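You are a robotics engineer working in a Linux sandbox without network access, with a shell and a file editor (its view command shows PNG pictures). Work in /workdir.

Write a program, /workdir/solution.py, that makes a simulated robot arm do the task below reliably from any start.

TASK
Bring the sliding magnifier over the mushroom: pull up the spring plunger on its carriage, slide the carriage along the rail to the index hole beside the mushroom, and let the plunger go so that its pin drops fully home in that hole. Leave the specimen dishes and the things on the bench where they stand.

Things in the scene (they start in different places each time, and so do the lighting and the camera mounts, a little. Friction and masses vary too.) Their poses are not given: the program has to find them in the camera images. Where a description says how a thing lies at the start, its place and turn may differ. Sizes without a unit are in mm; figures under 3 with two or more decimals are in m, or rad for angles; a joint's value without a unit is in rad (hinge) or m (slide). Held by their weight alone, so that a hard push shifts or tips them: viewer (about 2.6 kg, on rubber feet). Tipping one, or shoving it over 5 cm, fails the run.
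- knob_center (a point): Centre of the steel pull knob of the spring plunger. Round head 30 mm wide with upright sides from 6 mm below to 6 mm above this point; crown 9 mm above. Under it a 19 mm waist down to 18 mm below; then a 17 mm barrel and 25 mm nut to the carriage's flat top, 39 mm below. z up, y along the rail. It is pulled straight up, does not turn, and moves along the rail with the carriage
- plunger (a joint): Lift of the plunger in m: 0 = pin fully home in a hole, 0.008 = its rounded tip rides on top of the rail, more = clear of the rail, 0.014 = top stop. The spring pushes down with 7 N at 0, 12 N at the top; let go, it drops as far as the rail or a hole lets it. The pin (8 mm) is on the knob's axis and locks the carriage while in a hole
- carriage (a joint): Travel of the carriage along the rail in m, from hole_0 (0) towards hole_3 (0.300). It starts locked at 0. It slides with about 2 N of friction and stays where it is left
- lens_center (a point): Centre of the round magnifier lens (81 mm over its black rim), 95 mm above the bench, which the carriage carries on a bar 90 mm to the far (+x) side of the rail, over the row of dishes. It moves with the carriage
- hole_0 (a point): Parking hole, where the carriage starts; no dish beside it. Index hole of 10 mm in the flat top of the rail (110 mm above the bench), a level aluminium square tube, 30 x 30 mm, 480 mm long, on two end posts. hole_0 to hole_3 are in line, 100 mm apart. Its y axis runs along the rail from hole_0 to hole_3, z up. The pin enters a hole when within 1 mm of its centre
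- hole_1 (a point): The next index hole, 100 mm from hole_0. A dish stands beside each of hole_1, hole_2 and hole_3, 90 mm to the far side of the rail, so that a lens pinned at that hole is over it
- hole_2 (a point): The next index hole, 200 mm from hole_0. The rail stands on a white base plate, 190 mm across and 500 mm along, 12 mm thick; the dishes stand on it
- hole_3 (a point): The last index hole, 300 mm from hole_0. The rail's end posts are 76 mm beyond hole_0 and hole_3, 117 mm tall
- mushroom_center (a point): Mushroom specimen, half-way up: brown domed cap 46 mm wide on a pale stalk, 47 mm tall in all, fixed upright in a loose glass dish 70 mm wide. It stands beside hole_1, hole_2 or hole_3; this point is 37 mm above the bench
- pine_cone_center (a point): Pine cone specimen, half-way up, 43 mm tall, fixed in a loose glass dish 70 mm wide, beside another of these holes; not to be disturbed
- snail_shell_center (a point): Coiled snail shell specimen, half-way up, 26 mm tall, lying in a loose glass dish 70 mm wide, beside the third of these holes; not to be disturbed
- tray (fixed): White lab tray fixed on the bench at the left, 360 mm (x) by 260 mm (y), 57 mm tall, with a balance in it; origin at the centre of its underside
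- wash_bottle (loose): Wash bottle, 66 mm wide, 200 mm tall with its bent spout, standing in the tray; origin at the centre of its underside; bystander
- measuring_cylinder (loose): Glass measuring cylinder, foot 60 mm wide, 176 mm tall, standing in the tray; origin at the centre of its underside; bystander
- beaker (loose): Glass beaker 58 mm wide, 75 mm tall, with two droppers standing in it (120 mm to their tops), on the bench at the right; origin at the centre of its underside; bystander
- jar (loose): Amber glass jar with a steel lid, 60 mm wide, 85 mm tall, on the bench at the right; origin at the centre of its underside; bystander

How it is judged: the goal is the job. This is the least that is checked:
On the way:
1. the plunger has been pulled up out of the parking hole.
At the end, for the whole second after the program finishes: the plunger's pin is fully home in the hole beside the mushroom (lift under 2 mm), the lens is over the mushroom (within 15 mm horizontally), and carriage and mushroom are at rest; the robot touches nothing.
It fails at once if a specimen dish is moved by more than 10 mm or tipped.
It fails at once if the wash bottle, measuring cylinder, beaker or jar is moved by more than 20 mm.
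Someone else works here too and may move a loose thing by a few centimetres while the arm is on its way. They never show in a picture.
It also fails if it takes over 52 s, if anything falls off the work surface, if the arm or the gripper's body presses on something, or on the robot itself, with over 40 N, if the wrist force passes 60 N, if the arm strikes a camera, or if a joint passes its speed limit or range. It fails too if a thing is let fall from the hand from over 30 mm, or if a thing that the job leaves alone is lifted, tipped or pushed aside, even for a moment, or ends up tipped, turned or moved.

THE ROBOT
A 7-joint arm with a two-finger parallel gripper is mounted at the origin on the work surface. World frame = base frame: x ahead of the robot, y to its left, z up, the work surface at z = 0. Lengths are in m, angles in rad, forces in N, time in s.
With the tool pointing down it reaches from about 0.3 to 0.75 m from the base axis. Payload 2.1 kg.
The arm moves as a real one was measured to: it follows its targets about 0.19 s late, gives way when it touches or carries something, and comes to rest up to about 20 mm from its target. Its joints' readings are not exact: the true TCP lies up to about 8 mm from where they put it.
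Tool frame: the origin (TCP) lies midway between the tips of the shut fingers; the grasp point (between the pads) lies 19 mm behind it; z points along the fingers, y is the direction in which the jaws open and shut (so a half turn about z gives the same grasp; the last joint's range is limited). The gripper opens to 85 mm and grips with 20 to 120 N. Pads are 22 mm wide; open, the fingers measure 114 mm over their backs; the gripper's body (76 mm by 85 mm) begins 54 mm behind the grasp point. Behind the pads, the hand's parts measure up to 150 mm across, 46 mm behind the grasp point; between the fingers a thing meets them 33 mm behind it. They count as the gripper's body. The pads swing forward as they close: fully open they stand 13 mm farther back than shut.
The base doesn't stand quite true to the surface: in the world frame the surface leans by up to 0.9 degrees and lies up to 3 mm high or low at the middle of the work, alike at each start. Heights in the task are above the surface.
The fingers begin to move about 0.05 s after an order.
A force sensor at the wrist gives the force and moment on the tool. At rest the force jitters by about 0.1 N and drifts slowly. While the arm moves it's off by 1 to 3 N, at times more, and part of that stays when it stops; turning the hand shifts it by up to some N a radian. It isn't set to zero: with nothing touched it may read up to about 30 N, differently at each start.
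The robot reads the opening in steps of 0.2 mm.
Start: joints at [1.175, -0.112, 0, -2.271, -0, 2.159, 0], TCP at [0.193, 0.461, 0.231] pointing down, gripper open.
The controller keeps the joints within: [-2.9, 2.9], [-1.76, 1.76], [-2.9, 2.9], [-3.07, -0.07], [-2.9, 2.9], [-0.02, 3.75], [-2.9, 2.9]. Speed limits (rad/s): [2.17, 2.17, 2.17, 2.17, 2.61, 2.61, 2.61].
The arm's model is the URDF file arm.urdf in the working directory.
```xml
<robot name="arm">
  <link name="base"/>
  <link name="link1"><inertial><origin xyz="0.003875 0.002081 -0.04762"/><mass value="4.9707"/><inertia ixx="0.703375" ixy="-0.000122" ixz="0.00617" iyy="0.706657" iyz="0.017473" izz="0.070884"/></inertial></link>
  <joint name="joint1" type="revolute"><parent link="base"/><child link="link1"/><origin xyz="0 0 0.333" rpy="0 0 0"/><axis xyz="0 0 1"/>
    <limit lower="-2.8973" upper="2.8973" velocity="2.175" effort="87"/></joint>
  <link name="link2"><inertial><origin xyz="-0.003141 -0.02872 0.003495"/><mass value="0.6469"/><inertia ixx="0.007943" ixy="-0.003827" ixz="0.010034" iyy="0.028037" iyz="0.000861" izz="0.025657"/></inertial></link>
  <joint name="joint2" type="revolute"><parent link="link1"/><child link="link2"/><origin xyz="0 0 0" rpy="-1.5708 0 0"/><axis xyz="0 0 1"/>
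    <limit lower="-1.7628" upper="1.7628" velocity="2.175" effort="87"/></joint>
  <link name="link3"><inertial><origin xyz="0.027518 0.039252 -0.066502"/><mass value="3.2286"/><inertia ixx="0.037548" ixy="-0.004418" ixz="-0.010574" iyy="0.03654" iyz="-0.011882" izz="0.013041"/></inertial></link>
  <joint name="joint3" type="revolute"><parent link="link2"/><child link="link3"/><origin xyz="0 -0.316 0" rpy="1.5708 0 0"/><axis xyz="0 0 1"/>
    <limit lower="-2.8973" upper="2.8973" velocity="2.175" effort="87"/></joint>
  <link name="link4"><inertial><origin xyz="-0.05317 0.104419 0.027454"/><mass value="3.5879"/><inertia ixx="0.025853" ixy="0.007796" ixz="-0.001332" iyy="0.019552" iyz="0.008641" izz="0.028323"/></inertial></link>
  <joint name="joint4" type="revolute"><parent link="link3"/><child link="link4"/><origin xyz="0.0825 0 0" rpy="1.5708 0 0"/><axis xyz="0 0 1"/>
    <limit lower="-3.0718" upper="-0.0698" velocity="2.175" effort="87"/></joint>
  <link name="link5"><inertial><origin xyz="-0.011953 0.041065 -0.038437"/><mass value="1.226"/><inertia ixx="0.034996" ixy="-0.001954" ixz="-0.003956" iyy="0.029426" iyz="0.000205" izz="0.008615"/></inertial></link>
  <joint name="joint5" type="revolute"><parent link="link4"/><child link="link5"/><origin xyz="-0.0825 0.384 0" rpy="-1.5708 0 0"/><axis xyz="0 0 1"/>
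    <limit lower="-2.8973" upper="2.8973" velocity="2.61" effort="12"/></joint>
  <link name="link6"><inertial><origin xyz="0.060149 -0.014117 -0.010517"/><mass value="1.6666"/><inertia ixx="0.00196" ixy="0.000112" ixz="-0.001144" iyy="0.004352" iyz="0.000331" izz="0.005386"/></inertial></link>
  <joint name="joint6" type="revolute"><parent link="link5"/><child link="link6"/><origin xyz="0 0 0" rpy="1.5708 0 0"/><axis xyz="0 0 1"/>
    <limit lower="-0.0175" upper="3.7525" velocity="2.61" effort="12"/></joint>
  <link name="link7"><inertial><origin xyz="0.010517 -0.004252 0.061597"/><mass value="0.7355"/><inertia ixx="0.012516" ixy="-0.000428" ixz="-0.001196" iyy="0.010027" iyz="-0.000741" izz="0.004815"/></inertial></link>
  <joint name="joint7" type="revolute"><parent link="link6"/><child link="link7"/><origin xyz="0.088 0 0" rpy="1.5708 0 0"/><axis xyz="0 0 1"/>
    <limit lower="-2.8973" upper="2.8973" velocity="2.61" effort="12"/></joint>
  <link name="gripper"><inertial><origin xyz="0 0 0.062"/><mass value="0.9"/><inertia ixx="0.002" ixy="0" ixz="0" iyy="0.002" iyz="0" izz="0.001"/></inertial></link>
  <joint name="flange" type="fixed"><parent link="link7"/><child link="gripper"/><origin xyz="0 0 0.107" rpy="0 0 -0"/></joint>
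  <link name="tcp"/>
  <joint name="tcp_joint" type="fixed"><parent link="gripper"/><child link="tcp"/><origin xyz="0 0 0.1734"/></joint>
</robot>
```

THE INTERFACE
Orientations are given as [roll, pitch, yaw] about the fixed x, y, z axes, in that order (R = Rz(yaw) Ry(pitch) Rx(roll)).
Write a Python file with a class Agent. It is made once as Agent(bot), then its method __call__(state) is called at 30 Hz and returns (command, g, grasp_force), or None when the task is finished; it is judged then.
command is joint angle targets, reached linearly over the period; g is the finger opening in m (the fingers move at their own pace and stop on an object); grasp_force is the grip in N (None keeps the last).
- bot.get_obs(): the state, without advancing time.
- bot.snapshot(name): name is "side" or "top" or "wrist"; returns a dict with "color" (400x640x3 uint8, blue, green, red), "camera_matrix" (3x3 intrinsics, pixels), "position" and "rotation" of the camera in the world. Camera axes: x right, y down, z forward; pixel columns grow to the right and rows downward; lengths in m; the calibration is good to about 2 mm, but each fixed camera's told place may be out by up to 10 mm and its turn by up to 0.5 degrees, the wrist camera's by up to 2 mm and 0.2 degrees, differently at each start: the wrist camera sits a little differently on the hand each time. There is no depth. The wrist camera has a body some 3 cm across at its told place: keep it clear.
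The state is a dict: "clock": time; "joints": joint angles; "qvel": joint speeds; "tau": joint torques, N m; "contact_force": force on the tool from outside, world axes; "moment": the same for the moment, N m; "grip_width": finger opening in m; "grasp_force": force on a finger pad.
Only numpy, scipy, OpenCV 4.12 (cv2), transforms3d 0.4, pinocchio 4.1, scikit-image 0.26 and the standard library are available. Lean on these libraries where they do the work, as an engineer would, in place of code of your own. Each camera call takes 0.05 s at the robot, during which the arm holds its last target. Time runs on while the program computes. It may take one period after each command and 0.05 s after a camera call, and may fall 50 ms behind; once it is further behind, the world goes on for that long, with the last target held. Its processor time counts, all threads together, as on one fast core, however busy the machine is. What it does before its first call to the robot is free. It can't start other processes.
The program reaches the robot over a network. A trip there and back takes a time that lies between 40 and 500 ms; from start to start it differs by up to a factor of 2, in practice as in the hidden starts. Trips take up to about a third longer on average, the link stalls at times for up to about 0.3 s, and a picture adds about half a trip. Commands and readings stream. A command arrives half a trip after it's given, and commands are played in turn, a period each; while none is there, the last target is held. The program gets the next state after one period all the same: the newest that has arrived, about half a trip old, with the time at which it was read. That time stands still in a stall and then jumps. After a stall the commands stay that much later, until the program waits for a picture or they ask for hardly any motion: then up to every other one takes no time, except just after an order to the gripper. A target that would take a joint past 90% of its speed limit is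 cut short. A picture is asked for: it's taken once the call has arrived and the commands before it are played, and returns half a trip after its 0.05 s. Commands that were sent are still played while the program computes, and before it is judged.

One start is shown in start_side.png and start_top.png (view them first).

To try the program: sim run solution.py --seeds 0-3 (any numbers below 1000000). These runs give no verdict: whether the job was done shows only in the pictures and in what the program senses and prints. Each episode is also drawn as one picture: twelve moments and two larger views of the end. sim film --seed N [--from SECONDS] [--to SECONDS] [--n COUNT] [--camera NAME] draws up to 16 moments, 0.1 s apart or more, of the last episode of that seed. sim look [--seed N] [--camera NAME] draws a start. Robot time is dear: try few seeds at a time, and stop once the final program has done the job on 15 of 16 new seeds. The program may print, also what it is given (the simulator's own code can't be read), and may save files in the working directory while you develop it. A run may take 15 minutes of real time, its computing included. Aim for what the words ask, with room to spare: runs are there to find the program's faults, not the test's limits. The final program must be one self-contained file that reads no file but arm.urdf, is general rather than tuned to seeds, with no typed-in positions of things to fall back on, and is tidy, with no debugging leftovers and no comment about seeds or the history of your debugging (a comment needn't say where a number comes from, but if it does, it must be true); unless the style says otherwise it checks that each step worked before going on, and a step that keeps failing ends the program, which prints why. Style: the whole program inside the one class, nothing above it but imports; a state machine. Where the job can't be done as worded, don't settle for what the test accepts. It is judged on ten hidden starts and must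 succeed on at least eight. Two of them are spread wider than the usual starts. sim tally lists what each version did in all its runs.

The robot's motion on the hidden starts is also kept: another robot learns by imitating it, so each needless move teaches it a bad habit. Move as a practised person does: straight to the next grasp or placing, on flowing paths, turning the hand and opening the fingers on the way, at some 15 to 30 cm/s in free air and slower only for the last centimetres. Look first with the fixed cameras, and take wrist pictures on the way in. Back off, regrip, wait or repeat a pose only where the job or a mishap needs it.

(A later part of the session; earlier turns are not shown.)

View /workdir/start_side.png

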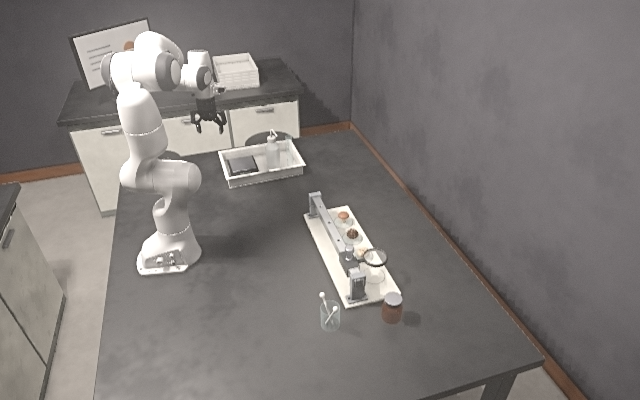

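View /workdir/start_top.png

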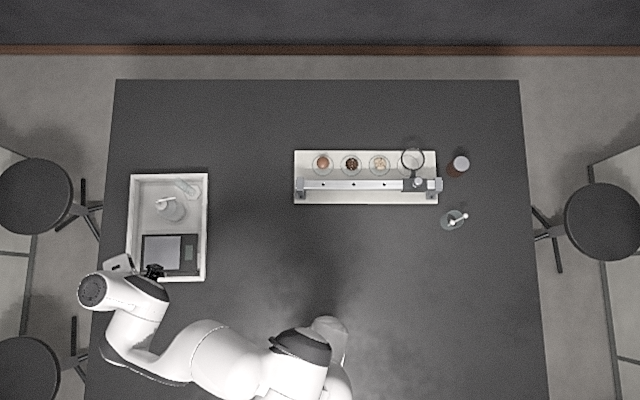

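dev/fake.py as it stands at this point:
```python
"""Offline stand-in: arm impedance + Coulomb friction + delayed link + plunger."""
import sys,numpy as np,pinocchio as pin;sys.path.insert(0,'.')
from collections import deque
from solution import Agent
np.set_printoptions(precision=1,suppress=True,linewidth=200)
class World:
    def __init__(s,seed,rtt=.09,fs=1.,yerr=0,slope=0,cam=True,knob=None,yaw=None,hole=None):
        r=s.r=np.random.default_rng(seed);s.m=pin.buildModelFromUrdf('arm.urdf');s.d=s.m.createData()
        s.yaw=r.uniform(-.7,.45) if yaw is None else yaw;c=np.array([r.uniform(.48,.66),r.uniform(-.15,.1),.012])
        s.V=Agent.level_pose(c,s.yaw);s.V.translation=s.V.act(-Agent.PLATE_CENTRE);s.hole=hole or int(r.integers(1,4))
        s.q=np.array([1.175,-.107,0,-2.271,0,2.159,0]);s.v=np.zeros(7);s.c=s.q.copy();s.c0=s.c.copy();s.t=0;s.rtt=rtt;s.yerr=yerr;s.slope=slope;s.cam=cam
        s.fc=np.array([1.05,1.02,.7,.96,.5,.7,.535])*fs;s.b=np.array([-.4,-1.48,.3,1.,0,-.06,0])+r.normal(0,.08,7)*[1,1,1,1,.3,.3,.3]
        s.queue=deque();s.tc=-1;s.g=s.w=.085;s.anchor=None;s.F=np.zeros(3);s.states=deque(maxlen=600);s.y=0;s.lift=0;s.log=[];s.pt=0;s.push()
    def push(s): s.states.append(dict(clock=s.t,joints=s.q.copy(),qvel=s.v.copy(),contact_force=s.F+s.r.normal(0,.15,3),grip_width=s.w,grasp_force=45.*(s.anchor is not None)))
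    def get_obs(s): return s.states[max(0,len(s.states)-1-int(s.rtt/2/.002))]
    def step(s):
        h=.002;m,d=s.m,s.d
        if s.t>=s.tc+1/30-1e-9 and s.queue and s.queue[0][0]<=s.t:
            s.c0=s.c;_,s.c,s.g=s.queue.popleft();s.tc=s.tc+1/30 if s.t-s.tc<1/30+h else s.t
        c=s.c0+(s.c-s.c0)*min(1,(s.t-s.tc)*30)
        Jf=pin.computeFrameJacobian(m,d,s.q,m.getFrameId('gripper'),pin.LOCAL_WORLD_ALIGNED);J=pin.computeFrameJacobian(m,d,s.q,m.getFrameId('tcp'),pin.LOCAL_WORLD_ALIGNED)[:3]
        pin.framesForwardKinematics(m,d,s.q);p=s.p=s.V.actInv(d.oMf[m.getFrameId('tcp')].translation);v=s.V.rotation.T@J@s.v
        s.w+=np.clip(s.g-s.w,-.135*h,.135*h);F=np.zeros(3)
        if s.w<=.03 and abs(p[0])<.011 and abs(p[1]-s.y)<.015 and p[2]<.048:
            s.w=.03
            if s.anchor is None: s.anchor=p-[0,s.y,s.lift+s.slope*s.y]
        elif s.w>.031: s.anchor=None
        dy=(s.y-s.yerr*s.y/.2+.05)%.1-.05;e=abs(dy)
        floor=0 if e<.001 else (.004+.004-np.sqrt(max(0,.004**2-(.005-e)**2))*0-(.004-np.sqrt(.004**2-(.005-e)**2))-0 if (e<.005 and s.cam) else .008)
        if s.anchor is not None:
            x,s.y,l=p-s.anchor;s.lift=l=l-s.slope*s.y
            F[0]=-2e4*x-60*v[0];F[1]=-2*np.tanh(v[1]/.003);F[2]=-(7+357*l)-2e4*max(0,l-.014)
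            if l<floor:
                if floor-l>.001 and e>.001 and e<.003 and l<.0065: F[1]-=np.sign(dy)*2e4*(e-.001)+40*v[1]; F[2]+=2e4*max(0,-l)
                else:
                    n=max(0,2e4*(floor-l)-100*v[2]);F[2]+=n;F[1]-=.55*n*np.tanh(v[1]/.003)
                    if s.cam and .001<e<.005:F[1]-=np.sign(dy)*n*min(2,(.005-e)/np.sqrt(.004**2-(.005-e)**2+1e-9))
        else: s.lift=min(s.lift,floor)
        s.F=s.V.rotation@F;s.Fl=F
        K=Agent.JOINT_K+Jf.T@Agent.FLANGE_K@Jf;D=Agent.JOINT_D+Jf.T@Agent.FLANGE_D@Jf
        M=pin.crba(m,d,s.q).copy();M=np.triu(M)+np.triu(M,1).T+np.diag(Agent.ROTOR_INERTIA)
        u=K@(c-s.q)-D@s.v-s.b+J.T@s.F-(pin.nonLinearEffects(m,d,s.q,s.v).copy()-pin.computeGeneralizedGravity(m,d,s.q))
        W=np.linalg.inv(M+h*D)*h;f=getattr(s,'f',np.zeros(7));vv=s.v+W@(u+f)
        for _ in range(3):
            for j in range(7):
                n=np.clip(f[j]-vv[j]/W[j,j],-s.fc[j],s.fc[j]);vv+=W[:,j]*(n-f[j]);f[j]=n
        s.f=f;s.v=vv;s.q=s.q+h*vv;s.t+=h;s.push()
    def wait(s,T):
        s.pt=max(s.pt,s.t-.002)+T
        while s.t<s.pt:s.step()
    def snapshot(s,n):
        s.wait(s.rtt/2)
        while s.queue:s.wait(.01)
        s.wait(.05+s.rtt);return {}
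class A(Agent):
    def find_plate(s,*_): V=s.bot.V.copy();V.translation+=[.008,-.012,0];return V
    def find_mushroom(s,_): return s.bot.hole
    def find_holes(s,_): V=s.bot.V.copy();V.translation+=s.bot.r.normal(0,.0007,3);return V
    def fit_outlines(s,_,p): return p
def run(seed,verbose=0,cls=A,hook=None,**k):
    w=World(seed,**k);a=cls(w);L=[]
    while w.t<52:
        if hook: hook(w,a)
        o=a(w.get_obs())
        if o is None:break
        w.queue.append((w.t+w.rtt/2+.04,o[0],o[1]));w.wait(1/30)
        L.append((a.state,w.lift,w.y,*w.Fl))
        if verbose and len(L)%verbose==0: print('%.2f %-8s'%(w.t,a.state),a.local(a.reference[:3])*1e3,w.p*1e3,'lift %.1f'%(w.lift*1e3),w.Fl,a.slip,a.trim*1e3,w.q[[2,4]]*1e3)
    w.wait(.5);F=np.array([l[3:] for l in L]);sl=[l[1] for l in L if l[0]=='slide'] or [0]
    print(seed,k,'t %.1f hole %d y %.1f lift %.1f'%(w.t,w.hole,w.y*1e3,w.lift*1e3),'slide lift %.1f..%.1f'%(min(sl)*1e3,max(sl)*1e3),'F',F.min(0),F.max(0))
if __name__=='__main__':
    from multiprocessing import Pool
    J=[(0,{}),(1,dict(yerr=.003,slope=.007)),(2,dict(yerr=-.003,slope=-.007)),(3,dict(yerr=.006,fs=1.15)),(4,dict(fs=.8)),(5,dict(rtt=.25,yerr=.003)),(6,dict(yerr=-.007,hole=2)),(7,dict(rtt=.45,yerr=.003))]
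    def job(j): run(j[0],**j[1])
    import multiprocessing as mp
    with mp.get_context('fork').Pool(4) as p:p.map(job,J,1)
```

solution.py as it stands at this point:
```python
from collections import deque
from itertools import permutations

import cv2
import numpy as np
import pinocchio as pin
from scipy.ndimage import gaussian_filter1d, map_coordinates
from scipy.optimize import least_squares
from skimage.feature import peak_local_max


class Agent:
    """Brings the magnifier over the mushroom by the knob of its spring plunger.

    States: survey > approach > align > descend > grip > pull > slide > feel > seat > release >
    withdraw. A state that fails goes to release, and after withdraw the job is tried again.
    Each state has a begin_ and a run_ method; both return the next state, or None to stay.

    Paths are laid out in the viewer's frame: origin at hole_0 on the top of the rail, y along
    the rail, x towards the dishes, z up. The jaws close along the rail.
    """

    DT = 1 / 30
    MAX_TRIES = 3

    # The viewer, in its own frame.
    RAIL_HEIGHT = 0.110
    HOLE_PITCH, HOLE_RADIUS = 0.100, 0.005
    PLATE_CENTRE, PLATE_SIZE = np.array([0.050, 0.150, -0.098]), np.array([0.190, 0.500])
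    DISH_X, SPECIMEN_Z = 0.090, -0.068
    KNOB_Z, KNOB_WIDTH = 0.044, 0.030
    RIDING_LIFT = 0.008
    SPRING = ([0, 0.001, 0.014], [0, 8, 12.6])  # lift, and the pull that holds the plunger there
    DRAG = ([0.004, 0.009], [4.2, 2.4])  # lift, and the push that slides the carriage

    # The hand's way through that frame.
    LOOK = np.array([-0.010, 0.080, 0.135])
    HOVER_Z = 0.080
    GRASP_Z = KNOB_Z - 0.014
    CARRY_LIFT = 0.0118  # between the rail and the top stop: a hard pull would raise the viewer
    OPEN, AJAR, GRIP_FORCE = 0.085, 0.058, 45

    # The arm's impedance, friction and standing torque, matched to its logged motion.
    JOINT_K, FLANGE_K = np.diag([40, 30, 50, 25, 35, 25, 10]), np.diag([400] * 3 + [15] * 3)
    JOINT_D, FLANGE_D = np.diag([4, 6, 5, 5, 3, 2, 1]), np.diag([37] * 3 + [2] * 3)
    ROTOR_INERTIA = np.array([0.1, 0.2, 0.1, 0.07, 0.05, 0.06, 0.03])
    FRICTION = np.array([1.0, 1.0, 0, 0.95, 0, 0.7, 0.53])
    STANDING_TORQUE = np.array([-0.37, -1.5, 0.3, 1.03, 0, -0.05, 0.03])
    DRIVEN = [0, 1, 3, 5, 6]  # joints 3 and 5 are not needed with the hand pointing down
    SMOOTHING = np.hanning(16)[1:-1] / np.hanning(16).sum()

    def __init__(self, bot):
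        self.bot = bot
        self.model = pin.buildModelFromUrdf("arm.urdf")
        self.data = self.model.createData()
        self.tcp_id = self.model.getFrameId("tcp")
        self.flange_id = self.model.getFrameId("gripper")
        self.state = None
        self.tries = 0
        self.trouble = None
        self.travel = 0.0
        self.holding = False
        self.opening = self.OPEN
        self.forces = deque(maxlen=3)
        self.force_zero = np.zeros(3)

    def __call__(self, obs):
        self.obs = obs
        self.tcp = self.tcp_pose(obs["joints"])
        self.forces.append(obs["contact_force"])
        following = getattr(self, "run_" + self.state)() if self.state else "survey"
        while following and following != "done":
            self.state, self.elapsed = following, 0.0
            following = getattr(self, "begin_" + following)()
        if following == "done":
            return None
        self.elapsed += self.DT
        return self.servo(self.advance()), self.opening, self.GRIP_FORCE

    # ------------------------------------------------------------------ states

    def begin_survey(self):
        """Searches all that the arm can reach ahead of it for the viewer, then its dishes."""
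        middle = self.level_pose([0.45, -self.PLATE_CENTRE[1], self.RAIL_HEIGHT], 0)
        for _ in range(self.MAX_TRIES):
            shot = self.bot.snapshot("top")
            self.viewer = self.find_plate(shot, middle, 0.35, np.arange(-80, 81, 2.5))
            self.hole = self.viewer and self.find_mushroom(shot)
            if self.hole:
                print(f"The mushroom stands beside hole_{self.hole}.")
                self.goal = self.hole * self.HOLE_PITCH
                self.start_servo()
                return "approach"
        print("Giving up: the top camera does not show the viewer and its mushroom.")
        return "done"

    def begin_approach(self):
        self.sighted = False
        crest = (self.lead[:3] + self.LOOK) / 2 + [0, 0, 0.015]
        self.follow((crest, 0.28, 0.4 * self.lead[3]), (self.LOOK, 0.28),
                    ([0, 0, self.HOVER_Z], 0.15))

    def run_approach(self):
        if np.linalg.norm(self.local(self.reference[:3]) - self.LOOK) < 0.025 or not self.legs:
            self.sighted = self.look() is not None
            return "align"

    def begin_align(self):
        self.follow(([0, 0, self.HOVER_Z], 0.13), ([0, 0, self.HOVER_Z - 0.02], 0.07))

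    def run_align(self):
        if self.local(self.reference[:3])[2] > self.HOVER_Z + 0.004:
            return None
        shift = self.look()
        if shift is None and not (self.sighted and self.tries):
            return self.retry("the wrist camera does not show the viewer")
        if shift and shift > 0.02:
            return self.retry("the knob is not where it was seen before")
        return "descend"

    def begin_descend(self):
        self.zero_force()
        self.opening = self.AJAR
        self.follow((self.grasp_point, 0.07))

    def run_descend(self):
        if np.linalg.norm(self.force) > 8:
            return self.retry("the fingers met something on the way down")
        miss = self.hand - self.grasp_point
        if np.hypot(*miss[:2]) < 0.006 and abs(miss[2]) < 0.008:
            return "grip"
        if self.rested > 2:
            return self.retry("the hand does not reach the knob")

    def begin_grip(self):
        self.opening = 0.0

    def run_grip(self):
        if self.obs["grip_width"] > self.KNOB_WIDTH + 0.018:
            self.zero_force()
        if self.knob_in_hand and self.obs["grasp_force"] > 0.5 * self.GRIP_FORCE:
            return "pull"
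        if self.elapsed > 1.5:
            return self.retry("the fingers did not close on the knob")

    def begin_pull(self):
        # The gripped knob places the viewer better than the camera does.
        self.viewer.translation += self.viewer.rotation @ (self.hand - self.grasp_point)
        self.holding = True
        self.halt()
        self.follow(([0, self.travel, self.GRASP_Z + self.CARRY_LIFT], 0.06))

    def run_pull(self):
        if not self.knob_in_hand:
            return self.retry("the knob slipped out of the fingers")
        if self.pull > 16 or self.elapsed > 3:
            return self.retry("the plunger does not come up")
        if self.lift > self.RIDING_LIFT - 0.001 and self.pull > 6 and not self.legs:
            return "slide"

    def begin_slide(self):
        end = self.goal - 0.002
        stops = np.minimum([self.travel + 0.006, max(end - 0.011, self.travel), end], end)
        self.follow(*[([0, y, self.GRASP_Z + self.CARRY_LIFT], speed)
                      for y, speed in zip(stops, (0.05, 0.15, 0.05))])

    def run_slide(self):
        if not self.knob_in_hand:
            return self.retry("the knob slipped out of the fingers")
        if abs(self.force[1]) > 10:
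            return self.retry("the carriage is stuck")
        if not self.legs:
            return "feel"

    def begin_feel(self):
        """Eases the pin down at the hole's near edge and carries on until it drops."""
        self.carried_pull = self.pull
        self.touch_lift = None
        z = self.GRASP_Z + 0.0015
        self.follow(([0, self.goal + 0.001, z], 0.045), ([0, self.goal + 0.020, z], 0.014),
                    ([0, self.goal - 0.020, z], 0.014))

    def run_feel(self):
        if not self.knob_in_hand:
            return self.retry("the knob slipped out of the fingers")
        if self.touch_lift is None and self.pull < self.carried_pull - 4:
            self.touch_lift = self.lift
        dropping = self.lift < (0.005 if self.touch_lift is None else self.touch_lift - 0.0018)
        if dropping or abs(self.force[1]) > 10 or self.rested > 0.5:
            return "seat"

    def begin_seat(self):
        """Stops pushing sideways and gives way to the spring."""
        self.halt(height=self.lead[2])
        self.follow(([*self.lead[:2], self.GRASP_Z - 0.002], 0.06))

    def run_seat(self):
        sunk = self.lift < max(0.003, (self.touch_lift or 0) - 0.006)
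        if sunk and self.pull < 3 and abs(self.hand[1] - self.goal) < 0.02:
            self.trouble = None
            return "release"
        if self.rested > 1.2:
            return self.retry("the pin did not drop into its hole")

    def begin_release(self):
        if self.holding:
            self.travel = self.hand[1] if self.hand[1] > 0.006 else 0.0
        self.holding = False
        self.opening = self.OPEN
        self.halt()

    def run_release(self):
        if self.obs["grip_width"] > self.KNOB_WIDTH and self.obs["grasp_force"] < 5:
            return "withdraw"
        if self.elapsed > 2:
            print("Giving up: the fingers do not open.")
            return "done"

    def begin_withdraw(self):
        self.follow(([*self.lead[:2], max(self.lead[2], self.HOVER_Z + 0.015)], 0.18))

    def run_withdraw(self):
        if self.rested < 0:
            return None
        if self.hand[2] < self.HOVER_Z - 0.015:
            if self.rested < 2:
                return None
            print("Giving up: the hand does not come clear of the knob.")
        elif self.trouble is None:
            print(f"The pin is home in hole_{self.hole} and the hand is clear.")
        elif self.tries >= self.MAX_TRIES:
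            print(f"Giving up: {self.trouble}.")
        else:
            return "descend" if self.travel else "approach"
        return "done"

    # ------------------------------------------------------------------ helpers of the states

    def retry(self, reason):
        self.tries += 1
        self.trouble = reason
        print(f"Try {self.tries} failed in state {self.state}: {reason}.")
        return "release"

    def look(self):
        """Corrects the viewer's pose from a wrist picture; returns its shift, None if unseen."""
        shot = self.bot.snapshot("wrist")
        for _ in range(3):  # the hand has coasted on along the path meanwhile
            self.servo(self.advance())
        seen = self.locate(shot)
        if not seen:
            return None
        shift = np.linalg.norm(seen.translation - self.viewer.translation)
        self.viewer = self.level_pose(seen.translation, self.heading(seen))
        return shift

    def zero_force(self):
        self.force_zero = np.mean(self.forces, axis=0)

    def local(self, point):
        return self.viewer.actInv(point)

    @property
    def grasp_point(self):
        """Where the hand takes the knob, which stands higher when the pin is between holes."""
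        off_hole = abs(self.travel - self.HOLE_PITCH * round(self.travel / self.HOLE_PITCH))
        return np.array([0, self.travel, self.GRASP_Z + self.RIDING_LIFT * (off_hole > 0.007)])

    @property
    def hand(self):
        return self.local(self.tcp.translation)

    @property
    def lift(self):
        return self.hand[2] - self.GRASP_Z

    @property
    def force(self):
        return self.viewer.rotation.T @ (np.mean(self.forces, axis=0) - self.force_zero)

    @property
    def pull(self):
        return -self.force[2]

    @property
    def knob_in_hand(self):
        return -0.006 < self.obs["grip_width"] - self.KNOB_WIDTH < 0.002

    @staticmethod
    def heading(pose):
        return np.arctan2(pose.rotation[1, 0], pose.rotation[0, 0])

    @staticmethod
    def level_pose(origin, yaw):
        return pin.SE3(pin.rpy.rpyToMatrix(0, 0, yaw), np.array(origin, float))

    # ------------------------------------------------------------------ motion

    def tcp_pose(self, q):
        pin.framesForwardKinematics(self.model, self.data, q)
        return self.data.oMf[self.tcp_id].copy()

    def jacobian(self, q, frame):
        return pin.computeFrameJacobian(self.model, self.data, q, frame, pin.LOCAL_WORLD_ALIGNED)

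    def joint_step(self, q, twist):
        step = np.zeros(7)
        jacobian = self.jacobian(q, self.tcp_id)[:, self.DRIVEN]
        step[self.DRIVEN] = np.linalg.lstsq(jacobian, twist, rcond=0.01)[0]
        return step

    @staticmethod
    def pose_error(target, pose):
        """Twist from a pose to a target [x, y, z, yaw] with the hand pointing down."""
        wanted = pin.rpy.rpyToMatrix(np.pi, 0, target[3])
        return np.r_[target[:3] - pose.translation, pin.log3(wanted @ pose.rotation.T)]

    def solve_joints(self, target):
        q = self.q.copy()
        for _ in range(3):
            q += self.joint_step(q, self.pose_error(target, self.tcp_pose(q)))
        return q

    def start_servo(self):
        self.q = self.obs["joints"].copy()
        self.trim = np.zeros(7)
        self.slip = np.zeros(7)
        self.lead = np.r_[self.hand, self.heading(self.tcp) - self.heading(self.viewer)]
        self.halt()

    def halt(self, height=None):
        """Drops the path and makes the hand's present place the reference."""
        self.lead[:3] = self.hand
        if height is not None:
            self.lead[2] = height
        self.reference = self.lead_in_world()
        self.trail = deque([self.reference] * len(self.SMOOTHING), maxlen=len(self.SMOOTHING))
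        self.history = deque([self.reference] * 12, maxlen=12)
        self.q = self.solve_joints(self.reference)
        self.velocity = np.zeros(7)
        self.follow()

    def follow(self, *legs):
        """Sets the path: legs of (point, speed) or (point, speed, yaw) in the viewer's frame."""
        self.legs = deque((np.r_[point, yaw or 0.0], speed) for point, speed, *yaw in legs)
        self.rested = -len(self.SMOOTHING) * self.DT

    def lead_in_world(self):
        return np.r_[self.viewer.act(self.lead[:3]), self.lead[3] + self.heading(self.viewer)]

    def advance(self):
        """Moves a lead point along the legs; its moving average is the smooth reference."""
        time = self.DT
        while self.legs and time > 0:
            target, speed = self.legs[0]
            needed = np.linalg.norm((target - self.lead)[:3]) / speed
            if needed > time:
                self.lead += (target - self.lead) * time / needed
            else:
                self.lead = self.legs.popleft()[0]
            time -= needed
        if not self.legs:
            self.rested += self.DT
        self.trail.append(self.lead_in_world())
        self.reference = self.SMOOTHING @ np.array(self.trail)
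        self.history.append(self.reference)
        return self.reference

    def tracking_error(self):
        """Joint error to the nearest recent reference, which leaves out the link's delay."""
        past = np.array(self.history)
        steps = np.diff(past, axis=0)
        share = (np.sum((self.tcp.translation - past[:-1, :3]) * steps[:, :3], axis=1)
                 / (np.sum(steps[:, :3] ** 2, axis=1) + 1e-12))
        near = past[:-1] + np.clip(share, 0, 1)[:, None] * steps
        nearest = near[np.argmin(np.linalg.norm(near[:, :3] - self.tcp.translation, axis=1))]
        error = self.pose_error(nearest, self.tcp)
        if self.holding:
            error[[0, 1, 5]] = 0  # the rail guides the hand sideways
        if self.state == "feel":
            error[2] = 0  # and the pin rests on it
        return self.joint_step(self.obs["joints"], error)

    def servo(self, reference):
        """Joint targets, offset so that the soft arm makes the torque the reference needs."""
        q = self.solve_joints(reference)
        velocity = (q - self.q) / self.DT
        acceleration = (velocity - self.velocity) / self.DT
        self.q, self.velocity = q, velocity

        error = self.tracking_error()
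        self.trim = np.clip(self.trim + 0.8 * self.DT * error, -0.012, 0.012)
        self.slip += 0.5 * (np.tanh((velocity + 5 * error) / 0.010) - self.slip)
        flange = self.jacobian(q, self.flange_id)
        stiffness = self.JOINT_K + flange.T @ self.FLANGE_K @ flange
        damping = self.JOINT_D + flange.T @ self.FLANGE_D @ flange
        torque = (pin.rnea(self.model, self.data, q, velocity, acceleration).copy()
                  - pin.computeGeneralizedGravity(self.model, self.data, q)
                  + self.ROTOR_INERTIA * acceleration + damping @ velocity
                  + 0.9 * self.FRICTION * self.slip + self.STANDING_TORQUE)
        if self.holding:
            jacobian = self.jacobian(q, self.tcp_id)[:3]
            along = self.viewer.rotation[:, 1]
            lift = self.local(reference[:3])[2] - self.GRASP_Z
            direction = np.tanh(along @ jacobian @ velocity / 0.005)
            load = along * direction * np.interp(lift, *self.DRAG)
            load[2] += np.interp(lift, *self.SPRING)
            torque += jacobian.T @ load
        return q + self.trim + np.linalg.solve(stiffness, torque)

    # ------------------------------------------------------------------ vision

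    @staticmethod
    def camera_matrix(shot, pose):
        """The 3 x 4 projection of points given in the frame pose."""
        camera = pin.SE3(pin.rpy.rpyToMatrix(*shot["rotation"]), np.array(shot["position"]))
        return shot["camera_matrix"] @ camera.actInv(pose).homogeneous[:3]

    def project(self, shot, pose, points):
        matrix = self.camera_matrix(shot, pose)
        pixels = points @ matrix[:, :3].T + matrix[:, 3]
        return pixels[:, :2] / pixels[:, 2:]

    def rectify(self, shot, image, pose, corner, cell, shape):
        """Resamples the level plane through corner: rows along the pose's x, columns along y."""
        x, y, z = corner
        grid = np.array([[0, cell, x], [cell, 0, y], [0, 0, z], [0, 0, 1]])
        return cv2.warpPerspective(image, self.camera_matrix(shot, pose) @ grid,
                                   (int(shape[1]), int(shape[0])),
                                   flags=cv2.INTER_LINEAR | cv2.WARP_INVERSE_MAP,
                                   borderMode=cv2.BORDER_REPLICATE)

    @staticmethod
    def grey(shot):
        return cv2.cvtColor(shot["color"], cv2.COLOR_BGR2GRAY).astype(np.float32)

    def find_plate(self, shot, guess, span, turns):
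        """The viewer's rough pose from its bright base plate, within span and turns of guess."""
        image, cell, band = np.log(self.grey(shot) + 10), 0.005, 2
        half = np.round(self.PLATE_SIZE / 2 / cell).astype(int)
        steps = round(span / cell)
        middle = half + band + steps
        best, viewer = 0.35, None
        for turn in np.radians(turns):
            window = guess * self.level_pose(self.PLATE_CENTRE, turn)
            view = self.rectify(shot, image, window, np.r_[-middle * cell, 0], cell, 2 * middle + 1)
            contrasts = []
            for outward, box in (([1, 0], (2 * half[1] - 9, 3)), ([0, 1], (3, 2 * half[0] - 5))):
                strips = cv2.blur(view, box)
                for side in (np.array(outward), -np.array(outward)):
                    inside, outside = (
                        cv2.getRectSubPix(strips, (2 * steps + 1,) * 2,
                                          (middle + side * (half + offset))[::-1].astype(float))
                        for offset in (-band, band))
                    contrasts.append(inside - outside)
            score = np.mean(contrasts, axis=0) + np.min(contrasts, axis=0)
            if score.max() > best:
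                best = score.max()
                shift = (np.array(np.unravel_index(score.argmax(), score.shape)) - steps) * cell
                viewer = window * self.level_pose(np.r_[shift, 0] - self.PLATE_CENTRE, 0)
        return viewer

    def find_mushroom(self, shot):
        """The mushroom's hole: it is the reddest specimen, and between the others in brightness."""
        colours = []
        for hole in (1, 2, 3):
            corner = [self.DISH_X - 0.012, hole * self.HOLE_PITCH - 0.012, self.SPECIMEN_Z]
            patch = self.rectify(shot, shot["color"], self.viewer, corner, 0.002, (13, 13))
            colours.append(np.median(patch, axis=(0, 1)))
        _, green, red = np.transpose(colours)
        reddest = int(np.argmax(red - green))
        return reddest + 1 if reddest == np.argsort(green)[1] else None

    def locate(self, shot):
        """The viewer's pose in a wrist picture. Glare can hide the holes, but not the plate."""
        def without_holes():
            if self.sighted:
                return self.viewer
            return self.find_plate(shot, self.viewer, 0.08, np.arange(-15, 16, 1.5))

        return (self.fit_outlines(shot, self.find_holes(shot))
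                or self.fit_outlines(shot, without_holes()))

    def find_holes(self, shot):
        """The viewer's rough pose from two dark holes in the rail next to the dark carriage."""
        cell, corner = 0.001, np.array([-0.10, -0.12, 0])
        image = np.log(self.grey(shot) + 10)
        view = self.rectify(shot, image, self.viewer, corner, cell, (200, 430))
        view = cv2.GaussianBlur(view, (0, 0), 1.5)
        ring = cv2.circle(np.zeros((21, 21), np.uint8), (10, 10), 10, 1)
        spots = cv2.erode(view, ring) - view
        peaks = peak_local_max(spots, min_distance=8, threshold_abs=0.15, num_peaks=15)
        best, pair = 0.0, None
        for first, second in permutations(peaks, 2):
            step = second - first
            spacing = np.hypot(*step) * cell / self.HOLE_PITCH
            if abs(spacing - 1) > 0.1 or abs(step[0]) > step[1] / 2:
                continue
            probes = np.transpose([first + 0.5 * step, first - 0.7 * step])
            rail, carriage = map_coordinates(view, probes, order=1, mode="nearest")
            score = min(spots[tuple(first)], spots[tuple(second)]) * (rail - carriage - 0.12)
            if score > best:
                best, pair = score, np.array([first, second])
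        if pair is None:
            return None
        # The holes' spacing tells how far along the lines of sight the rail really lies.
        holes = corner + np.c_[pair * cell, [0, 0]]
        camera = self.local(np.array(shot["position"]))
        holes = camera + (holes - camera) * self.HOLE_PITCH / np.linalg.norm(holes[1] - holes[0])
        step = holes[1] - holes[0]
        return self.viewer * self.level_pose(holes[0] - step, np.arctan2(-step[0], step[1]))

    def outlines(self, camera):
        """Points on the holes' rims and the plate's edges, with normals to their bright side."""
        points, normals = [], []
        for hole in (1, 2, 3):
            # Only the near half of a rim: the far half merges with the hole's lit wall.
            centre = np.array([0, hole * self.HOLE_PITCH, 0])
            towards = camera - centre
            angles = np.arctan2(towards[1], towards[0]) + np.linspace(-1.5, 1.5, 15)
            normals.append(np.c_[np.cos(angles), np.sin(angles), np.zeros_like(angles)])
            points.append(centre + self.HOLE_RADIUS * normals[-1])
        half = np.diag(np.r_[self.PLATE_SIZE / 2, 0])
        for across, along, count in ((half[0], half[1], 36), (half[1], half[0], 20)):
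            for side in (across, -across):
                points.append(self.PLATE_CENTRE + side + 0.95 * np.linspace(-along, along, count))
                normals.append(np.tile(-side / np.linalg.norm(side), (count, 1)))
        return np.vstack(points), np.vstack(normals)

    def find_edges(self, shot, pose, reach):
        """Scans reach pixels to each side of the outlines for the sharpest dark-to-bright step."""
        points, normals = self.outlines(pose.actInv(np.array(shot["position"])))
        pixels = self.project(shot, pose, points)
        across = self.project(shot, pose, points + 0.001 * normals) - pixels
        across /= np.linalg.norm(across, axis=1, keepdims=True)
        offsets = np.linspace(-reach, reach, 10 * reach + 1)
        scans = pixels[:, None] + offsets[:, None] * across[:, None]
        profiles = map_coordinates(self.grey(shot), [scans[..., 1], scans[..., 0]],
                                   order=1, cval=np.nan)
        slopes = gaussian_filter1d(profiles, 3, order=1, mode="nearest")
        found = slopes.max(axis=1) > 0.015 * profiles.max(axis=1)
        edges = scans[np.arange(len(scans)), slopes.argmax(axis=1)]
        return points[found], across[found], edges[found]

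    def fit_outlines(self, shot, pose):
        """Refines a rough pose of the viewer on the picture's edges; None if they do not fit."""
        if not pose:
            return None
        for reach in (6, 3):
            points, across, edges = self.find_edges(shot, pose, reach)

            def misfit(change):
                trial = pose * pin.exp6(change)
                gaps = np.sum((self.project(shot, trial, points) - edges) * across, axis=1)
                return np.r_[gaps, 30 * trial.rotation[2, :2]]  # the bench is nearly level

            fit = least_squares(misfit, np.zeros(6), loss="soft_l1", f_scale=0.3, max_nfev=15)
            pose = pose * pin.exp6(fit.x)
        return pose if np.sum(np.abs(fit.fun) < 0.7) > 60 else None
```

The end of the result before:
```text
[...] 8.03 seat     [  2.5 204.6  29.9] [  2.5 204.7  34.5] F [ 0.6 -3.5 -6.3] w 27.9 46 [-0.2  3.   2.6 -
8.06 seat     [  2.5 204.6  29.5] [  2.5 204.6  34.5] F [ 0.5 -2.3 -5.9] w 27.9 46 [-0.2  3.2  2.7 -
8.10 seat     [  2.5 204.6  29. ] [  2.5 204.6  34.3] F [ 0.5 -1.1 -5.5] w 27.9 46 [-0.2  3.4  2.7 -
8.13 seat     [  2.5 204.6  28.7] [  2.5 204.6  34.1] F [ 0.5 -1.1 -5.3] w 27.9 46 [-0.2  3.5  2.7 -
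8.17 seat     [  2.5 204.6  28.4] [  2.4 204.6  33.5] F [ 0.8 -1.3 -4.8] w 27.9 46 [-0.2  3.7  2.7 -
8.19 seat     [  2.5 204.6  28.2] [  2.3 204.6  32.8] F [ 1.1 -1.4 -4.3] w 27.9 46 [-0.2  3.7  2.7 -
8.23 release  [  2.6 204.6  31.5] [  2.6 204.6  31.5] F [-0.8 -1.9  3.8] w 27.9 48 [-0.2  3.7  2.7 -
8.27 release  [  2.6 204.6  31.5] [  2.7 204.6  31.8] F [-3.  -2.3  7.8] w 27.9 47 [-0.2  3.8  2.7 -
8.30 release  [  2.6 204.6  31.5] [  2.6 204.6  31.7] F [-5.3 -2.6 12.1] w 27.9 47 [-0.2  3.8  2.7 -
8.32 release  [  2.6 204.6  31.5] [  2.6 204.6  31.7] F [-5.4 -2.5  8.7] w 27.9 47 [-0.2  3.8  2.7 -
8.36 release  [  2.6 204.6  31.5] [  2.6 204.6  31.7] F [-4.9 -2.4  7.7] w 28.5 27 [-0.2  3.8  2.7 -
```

```bash
cd /workdir; cat > dev/ident5.py <<'E'
import pickle,glob,numpy as np,pinocchio as pin
np.set_printoptions(precision=3,suppress=True,linewidth=200)
m=pin.buildModelFromUrdf('arm.urdf');D=m.createData();f=m.getFrameId('tcp')
R=[];P=[]
for fn in sorted(glob.glob('data/run_*')):
    L=pickle.load(open(fn,'rb'))['log'];t=np.array([l['clock'] for l in L]);t,i=np.unique(t,return_index=True);L=[L[k] for k in i]
    v=np.array([l['qvel'] for l in L]);a=np.gradient(v,t,axis=0)
    for l,vv,aa in zip(L,v,a):
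        q=l['joints'];g=pin.computeGeneralizedGravity(m,D,q).copy()
        r=l['tau']-pin.rnea(m,D,q,vv,aa)
        if l['state'] in('approach','align','descend'): R.append((r,vv,aa,g))
        if l['state']=='pull' and .002<l['hand'][2]-.03:
            J=pin.computeFrameJacobian(m,D,q,f,pin.LOCAL_WORLD_ALIGNED);P.append((r+J[:3].T@l['V'][:3,:3]@l['F'],vv,aa,g))
r,v,a,g=map(np.array,zip(*R))
for j in (0,1,3,5,6):
    s=abs(v[:,j])>.015;sg=np.sign(v[s,j]);A=np.c_[np.ones(s.sum()),sg,v[s,j],a[s,j]]
    if j in(1,3): gg=g[s,j]-g[s,j].mean();A=np.c_[A,gg,sg*gg];print('  mean g',g[s,j].mean(),g[s,j].std())
    x=np.linalg.lstsq(A,r[s,j],rcond=None)[0];print(j+1,s.sum(),(sg>0).sum(),x,np.std(A@x-r[s,j]))
r,v,a,g=map(np.array,zip(*P))
for k in range(0,len(r),4):print(r[k,[1,3,5]],v[k,[1,3,5]],g[k,[1,3]])
E
python dev/ident5.py
```

```text
1 931 0 [-0.676  0.676 -0.363  0.051] 0.16801990669804837
  mean g -22.66436360222494 7.435795952176342
2 1099 698 [-1.586  1.116  0.034  0.078  0.036 -0.015] 0.10811889499743102
  mean g 22.41195587481087 0.5829258039525412
4 1027 403 [ 0.983  0.962 -0.022  0.078 -0.022 -0.024] 0.09200484974857259
6 835 535 [-0.066  0.702  0.262  0.043] 0.05842511418107067
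7 798 259 [-0.025  0.534 -0.042  0.036] 0.012500327937498569
[-2.665  2.244 -0.612] [-0.052  0.032 -0.093] [-22.03   20.153]
[-2.749  2.182 -0.678] [-0.065  0.029 -0.096] [-21.885  20.301]
[-2.769  2.266 -0.641] [-0.026  0.003 -0.022] [-21.776  20.39 ]
[-1.798  1.501 -0.428] [-0.  0. -0.] [-21.758  20.401]
[-1.696  1.651 -0.331] [ 0.     0.001 -0.002] [-21.758  20.401]
[-2.257  1.854 -0.673] [-0.001 -0.    -0.001] [-21.758  20.401]
[-2.427  1.995 -0.708] [ 0.     0.001 -0.001] [-21.758  20.401]
[-2.483  2.037 -0.73 ] [-0. -0. -0.] [-21.757  20.401]
[-2.674  2.232 -0.684] [-0.001  0.003 -0.003] [-21.758  20.401]
[-2.562  2.121 -0.7  ] [-0.001  0.002 -0.004] [-21.758  20.401]
[-2.441  1.941 -0.737] [-0.048  0.036 -0.101] [-22.102  20.14 ]
[-2.48   1.961 -0.741] [-0.068  0.035 -0.107] [-21.952  20.311]
[-3.147  1.92  -0.782] [-0.058  0.037 -0.104] [-32.863  20.962]
[-3.314  1.792 -0.895] [-0.04   0.022 -0.062] [-40.343  21.841]
[-3.747  2.17  -0.732] [-0.038  0.028 -0.073] [-40.265  21.915]
[-2.602  1.802 -0.727] [-0.06   0.044 -0.116] [-28.48   20.593]
[-2.888  2.082 -0.629] [-0.042  0.013 -0.053] [-28.347  20.719]
[-3.404  1.899 -0.802] [-0.03   0.036 -0.079] [-40.067  21.863]
[-2.994  2.142 -0.64 ] [-0.054  0.042 -0.113] [-29.844  20.606]
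[-2.837  1.849 -0.774] [-0.06   0.039 -0.108] [-30.567  20.687]
[-3.315  1.882 -0.888] [-0.058  0.044 -0.114] [-33.947  21.144]
[-2.474  1.648 -0.862] [-0.081  0.044 -0.132] [-23.67  20.29]
[-3.243  1.899 -0.803] [-0.054  0.04  -0.107] [-35.221  21.219]
```

```bash
cd /workdir; python - <<'E'
s=open('solution.py').read()
def rep(a,b):
    global s
    assert s.count(a)==1,a
    s=s.replace(a,b)
rep("""    FRICTION = np.array([1.0, 1.0, 0, 0.95, 0, 0.7, 0.53])
    STANDING_TORQUE = np.array([-0.37, -1.5, 0.3, 1.03, 0, -0.05, 0.03])
""","""    FRICTION = np.array([1.0, 0.78, 0, 0.96, 0, 0.7, 0.53])
    STANDING_TORQUE = np.array([-0.37, -0.8, 0.3, 1.03, 0, -0.05, 0.03])
    SHOULDER_FRICTION, SHOULDER_SAG = 0.015, 0.036  # more of each, per N m of gravity on joint 2
""")
rep("""        torque = (pin.rnea(self.model, self.data, q, velocity, acceleration).copy()
                  - pin.computeGeneralizedGravity(self.model, self.data, q)
                  + self.ROTOR_INERTIA * acceleration + damping @ velocity
                  + 0.9 * self.FRICTION * self.slip + self.STANDING_TORQUE)
""","""        gravity = pin.computeGeneralizedGravity(self.model, self.data, q).copy()
        friction = self.FRICTION.copy()
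        friction[1] += self.SHOULDER_FRICTION * abs(gravity[1])
        torque = (pin.rnea(self.model, self.data, q, velocity, acceleration) - gravity
                  + self.ROTOR_INERTIA * acceleration + damping @ velocity
                  + 0.92 * friction * self.slip + self.STANDING_TORQUE)
        torque[1] += self.SHOULDER_SAG * gravity[1]
""")
rep("""        near = past[:-1] + np.clip(share, 0, 1)[:, None] * steps
""","""        share[1:] = np.maximum(share[1:], 0)  # the oldest step runs on backwards, for long delays
        near = past[:-1] + np.minimum(share, 1)[:, None] * steps
""")
rep("deque([self.reference] * 12, maxlen=12)","deque([self.reference] * 16, maxlen=16)")
rep("DRAG = ([0.004, 0.009], [4.2, 2.4])  # lift, and the push that slides the carriage\n",
    "DRAG = ([0.004, 0.009], [3.6, 2.4])  # lift, and the push that slides the carriage\n    MAX_PUSH = 7  # much more along the rail would shift the viewer\n")
rep("""        if np.hypot(*miss[:2]) < 0.006 and abs(miss[2]) < 0.008:""",
    """        if np.hypot(*miss[:2]) < (0.003 if self.rested < 0.6 else 0.006) and abs(miss[2]) < 0.007:""")
rep("""        if abs(self.force[1]) > 10:
            return self.retry("the carriage is stuck")
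""","""        if abs(self.force[1]) > self.MAX_PUSH:
            return self.retry("the carriage is stuck")
        self.follow_rail()
""")
rep("""        self.touch_lift = None
""","""        self.rail_lift = None
""")
rep("""        if self.touch_lift is None and self.pull < self.carried_pull - 4:
            self.touch_lift = self.lift
        dropping = self.lift < (0.005 if self.touch_lift is None else self.touch_lift - 0.0018)
        if dropping or abs(self.force[1]) > 10 or self.rested > 0.5:
            return "seat"
""","""        if self.rail_lift is None and self.pull < self.carried_pull - 4:
            self.rail_lift = self.lift
        dropping = self.lift < max(self.RIDING_LIFT, self.rail_lift or 0) - 0.0018
        if dropping or abs(self.force[1]) > self.MAX_PUSH or self.rested > 0.5:
            return "seat"
        self.follow_rail()
""")
rep("""        sunk = self.lift < max(0.003, (self.touch_lift or 0) - 0.006)
        if sunk and self.pull < 3 and abs(self.hand[1] - self.goal) < 0.02:
            self.trouble = None
            return "release"
        if self.rested > 1.2:
            return self.retry("the pin did not drop into its hole")
""","""        at_goal = abs(self.hand[1] - self.goal) < 0.025
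        if at_goal and self.lift < self.RIDING_LIFT / 2 and self.pull < 3:
            self.trouble = None
            return "release"
        if self.rested > 0.8:
            self.note_carriage()
            return self.retry("the pin did not drop into its hole", "pull")
""")
rep("self.GRASP_Z - 0.002], 0.06))","self.GRASP_Z - 0.0015], 0.06))")
rep("""        if self.holding:
            self.travel = self.hand[1] if self.hand[1] > 0.006 else 0.0
""","""        if self.holding:
            self.note_carriage()
""")
rep('''    def retry(self, reason):
        self.tries += 1
        self.trouble = reason
        print(f"Try {self.tries} failed in state {self.state}: {reason}.")
        return "release"
''','''    def retry(self, reason, following="release"):
        self.tries += 1
        self.trouble = reason
        print(f"Try {self.tries} failed in state {self.state}: {reason}.")
        return following if self.tries < self.MAX_TRIES else "release"

    def note_carriage(self):
        """Remembers where the carriage is left, and whether its pin will rest on the rail."""
        self.travel = self.hand[1] if self.hand[1] > 0.006 else 0.0
        off_hole = abs(self.travel - self.HOLE_PITCH * round(self.travel / self.HOLE_PITCH))
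        self.on_rail = off_hole > 0.007 or self.state == "seat"

    def follow_rail(self):
        """Shifts the path to where the rail guides the hand, so as not to lean on it."""
        self.viewer.translation += 0.15 * self.hand[0] * self.viewer.rotation[:, 0]
''')
rep('''        """Where the hand takes the knob, which stands higher when the pin is between holes."""
        off_hole = abs(self.travel - self.HOLE_PITCH * round(self.travel / self.HOLE_PITCH))
        return np.array([0, self.travel, self.GRASP_Z + self.RIDING_LIFT * (off_hole > 0.007)])
''','''        return np.array([0, self.travel, self.GRASP_Z + self.RIDING_LIFT * self.on_rail])
''')
rep("""        self.travel = 0.0
        self.holding""","""        self.travel = 0.0
        self.on_rail = False
        self.holding""")
rep("A state that fails goes to release, and after withdraw the job is tried again.","After a failed step the hand lets go and withdraws, and the job is tried again.")
open('solution.py','w').write(s)
f=open('dev/fake.py').read()
f=f.replace("        W=np.linalg.inv","        g=pin.computeGeneralizedGravity(m,d,s.q)[1];u[1]-=.036*(g+22.7)-.1;s.fc[1]=(.78+.015*abs(g))*s.fs\n        W=np.linalg.inv").replace("s.fc=np.array","s.fs=fs;s.fc=np.array")
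open('dev/fake.py','w').write(f)
E
cat > dev/faults.py <<'E'
from fake import *
import io,contextlib,multiprocessing as mp
def moved(state,d,delay=0):
    def h(w,a):
        if a.state==state and a.elapsed>delay and not hasattr(w,'mv'): w.mv=1;w.V.translation=w.V.act(np.array(d))
    return h
def slip(w,a):
    if a.state=='slide' and w.y>.05 and not hasattr(w,'mv'): w.mv=w.t
    if hasattr(w,'mv') and w.t<w.mv+.5: w.w=.02; w.anchor=None; w.noknob=True
    else: w.noknob=False
def stall(w,a):
    if w.r.random()<.02: w.wait(.3)
J=[('moved before pic2',0,dict(hook=moved('align',[.03,.03,0]))),('moved after pic2',1,dict(hook=moved('descend',[.03,.0,0]))),('slip',2,dict(hook=slip,hole=3)),('stalls',3,dict(hook=stall,yerr=.003)),
('rail falls',4,dict(slope=-.011,hole=3,yerr=.004)),('rail rises',5,dict(slope=.011,hole=3,yerr=.004)),('slow link',6,dict(rtt=.5,yerr=.003)),('hole early',7,dict(yerr=-.005,hole=2))]
def job(j):
    b=io.StringIO()
    with contextlib.redirect_stdout(b): run(j[1],**j[2])
    return '== '+j[0]+'\n'+b.getvalue()
with mp.get_context('fork').Pool(4) as p:print(''.join(p.map(job,J,1)))
E
sed -i 's/if s.w<=.03 and abs(p\[0\])/if not getattr(s,"noknob",0) and s.w<=.03 and abs(p[0])/' dev/fake.py
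OMP_NUM_THREADS=1 python dev/faults.py | grep -v "stands beside" | sed 's/{.*}//'
```

```text
Traceback (most recent call last):
  File "/workdir/dev/faults.py", line 19, in <module>
    with mp.get_context('fork').Pool(4) as p:print(''.join(p.map(job,J,1)))
                                                           ~~~~~^^^^^^^^^
AttributeError: Can't get local object 'moved.<locals>.h'
```

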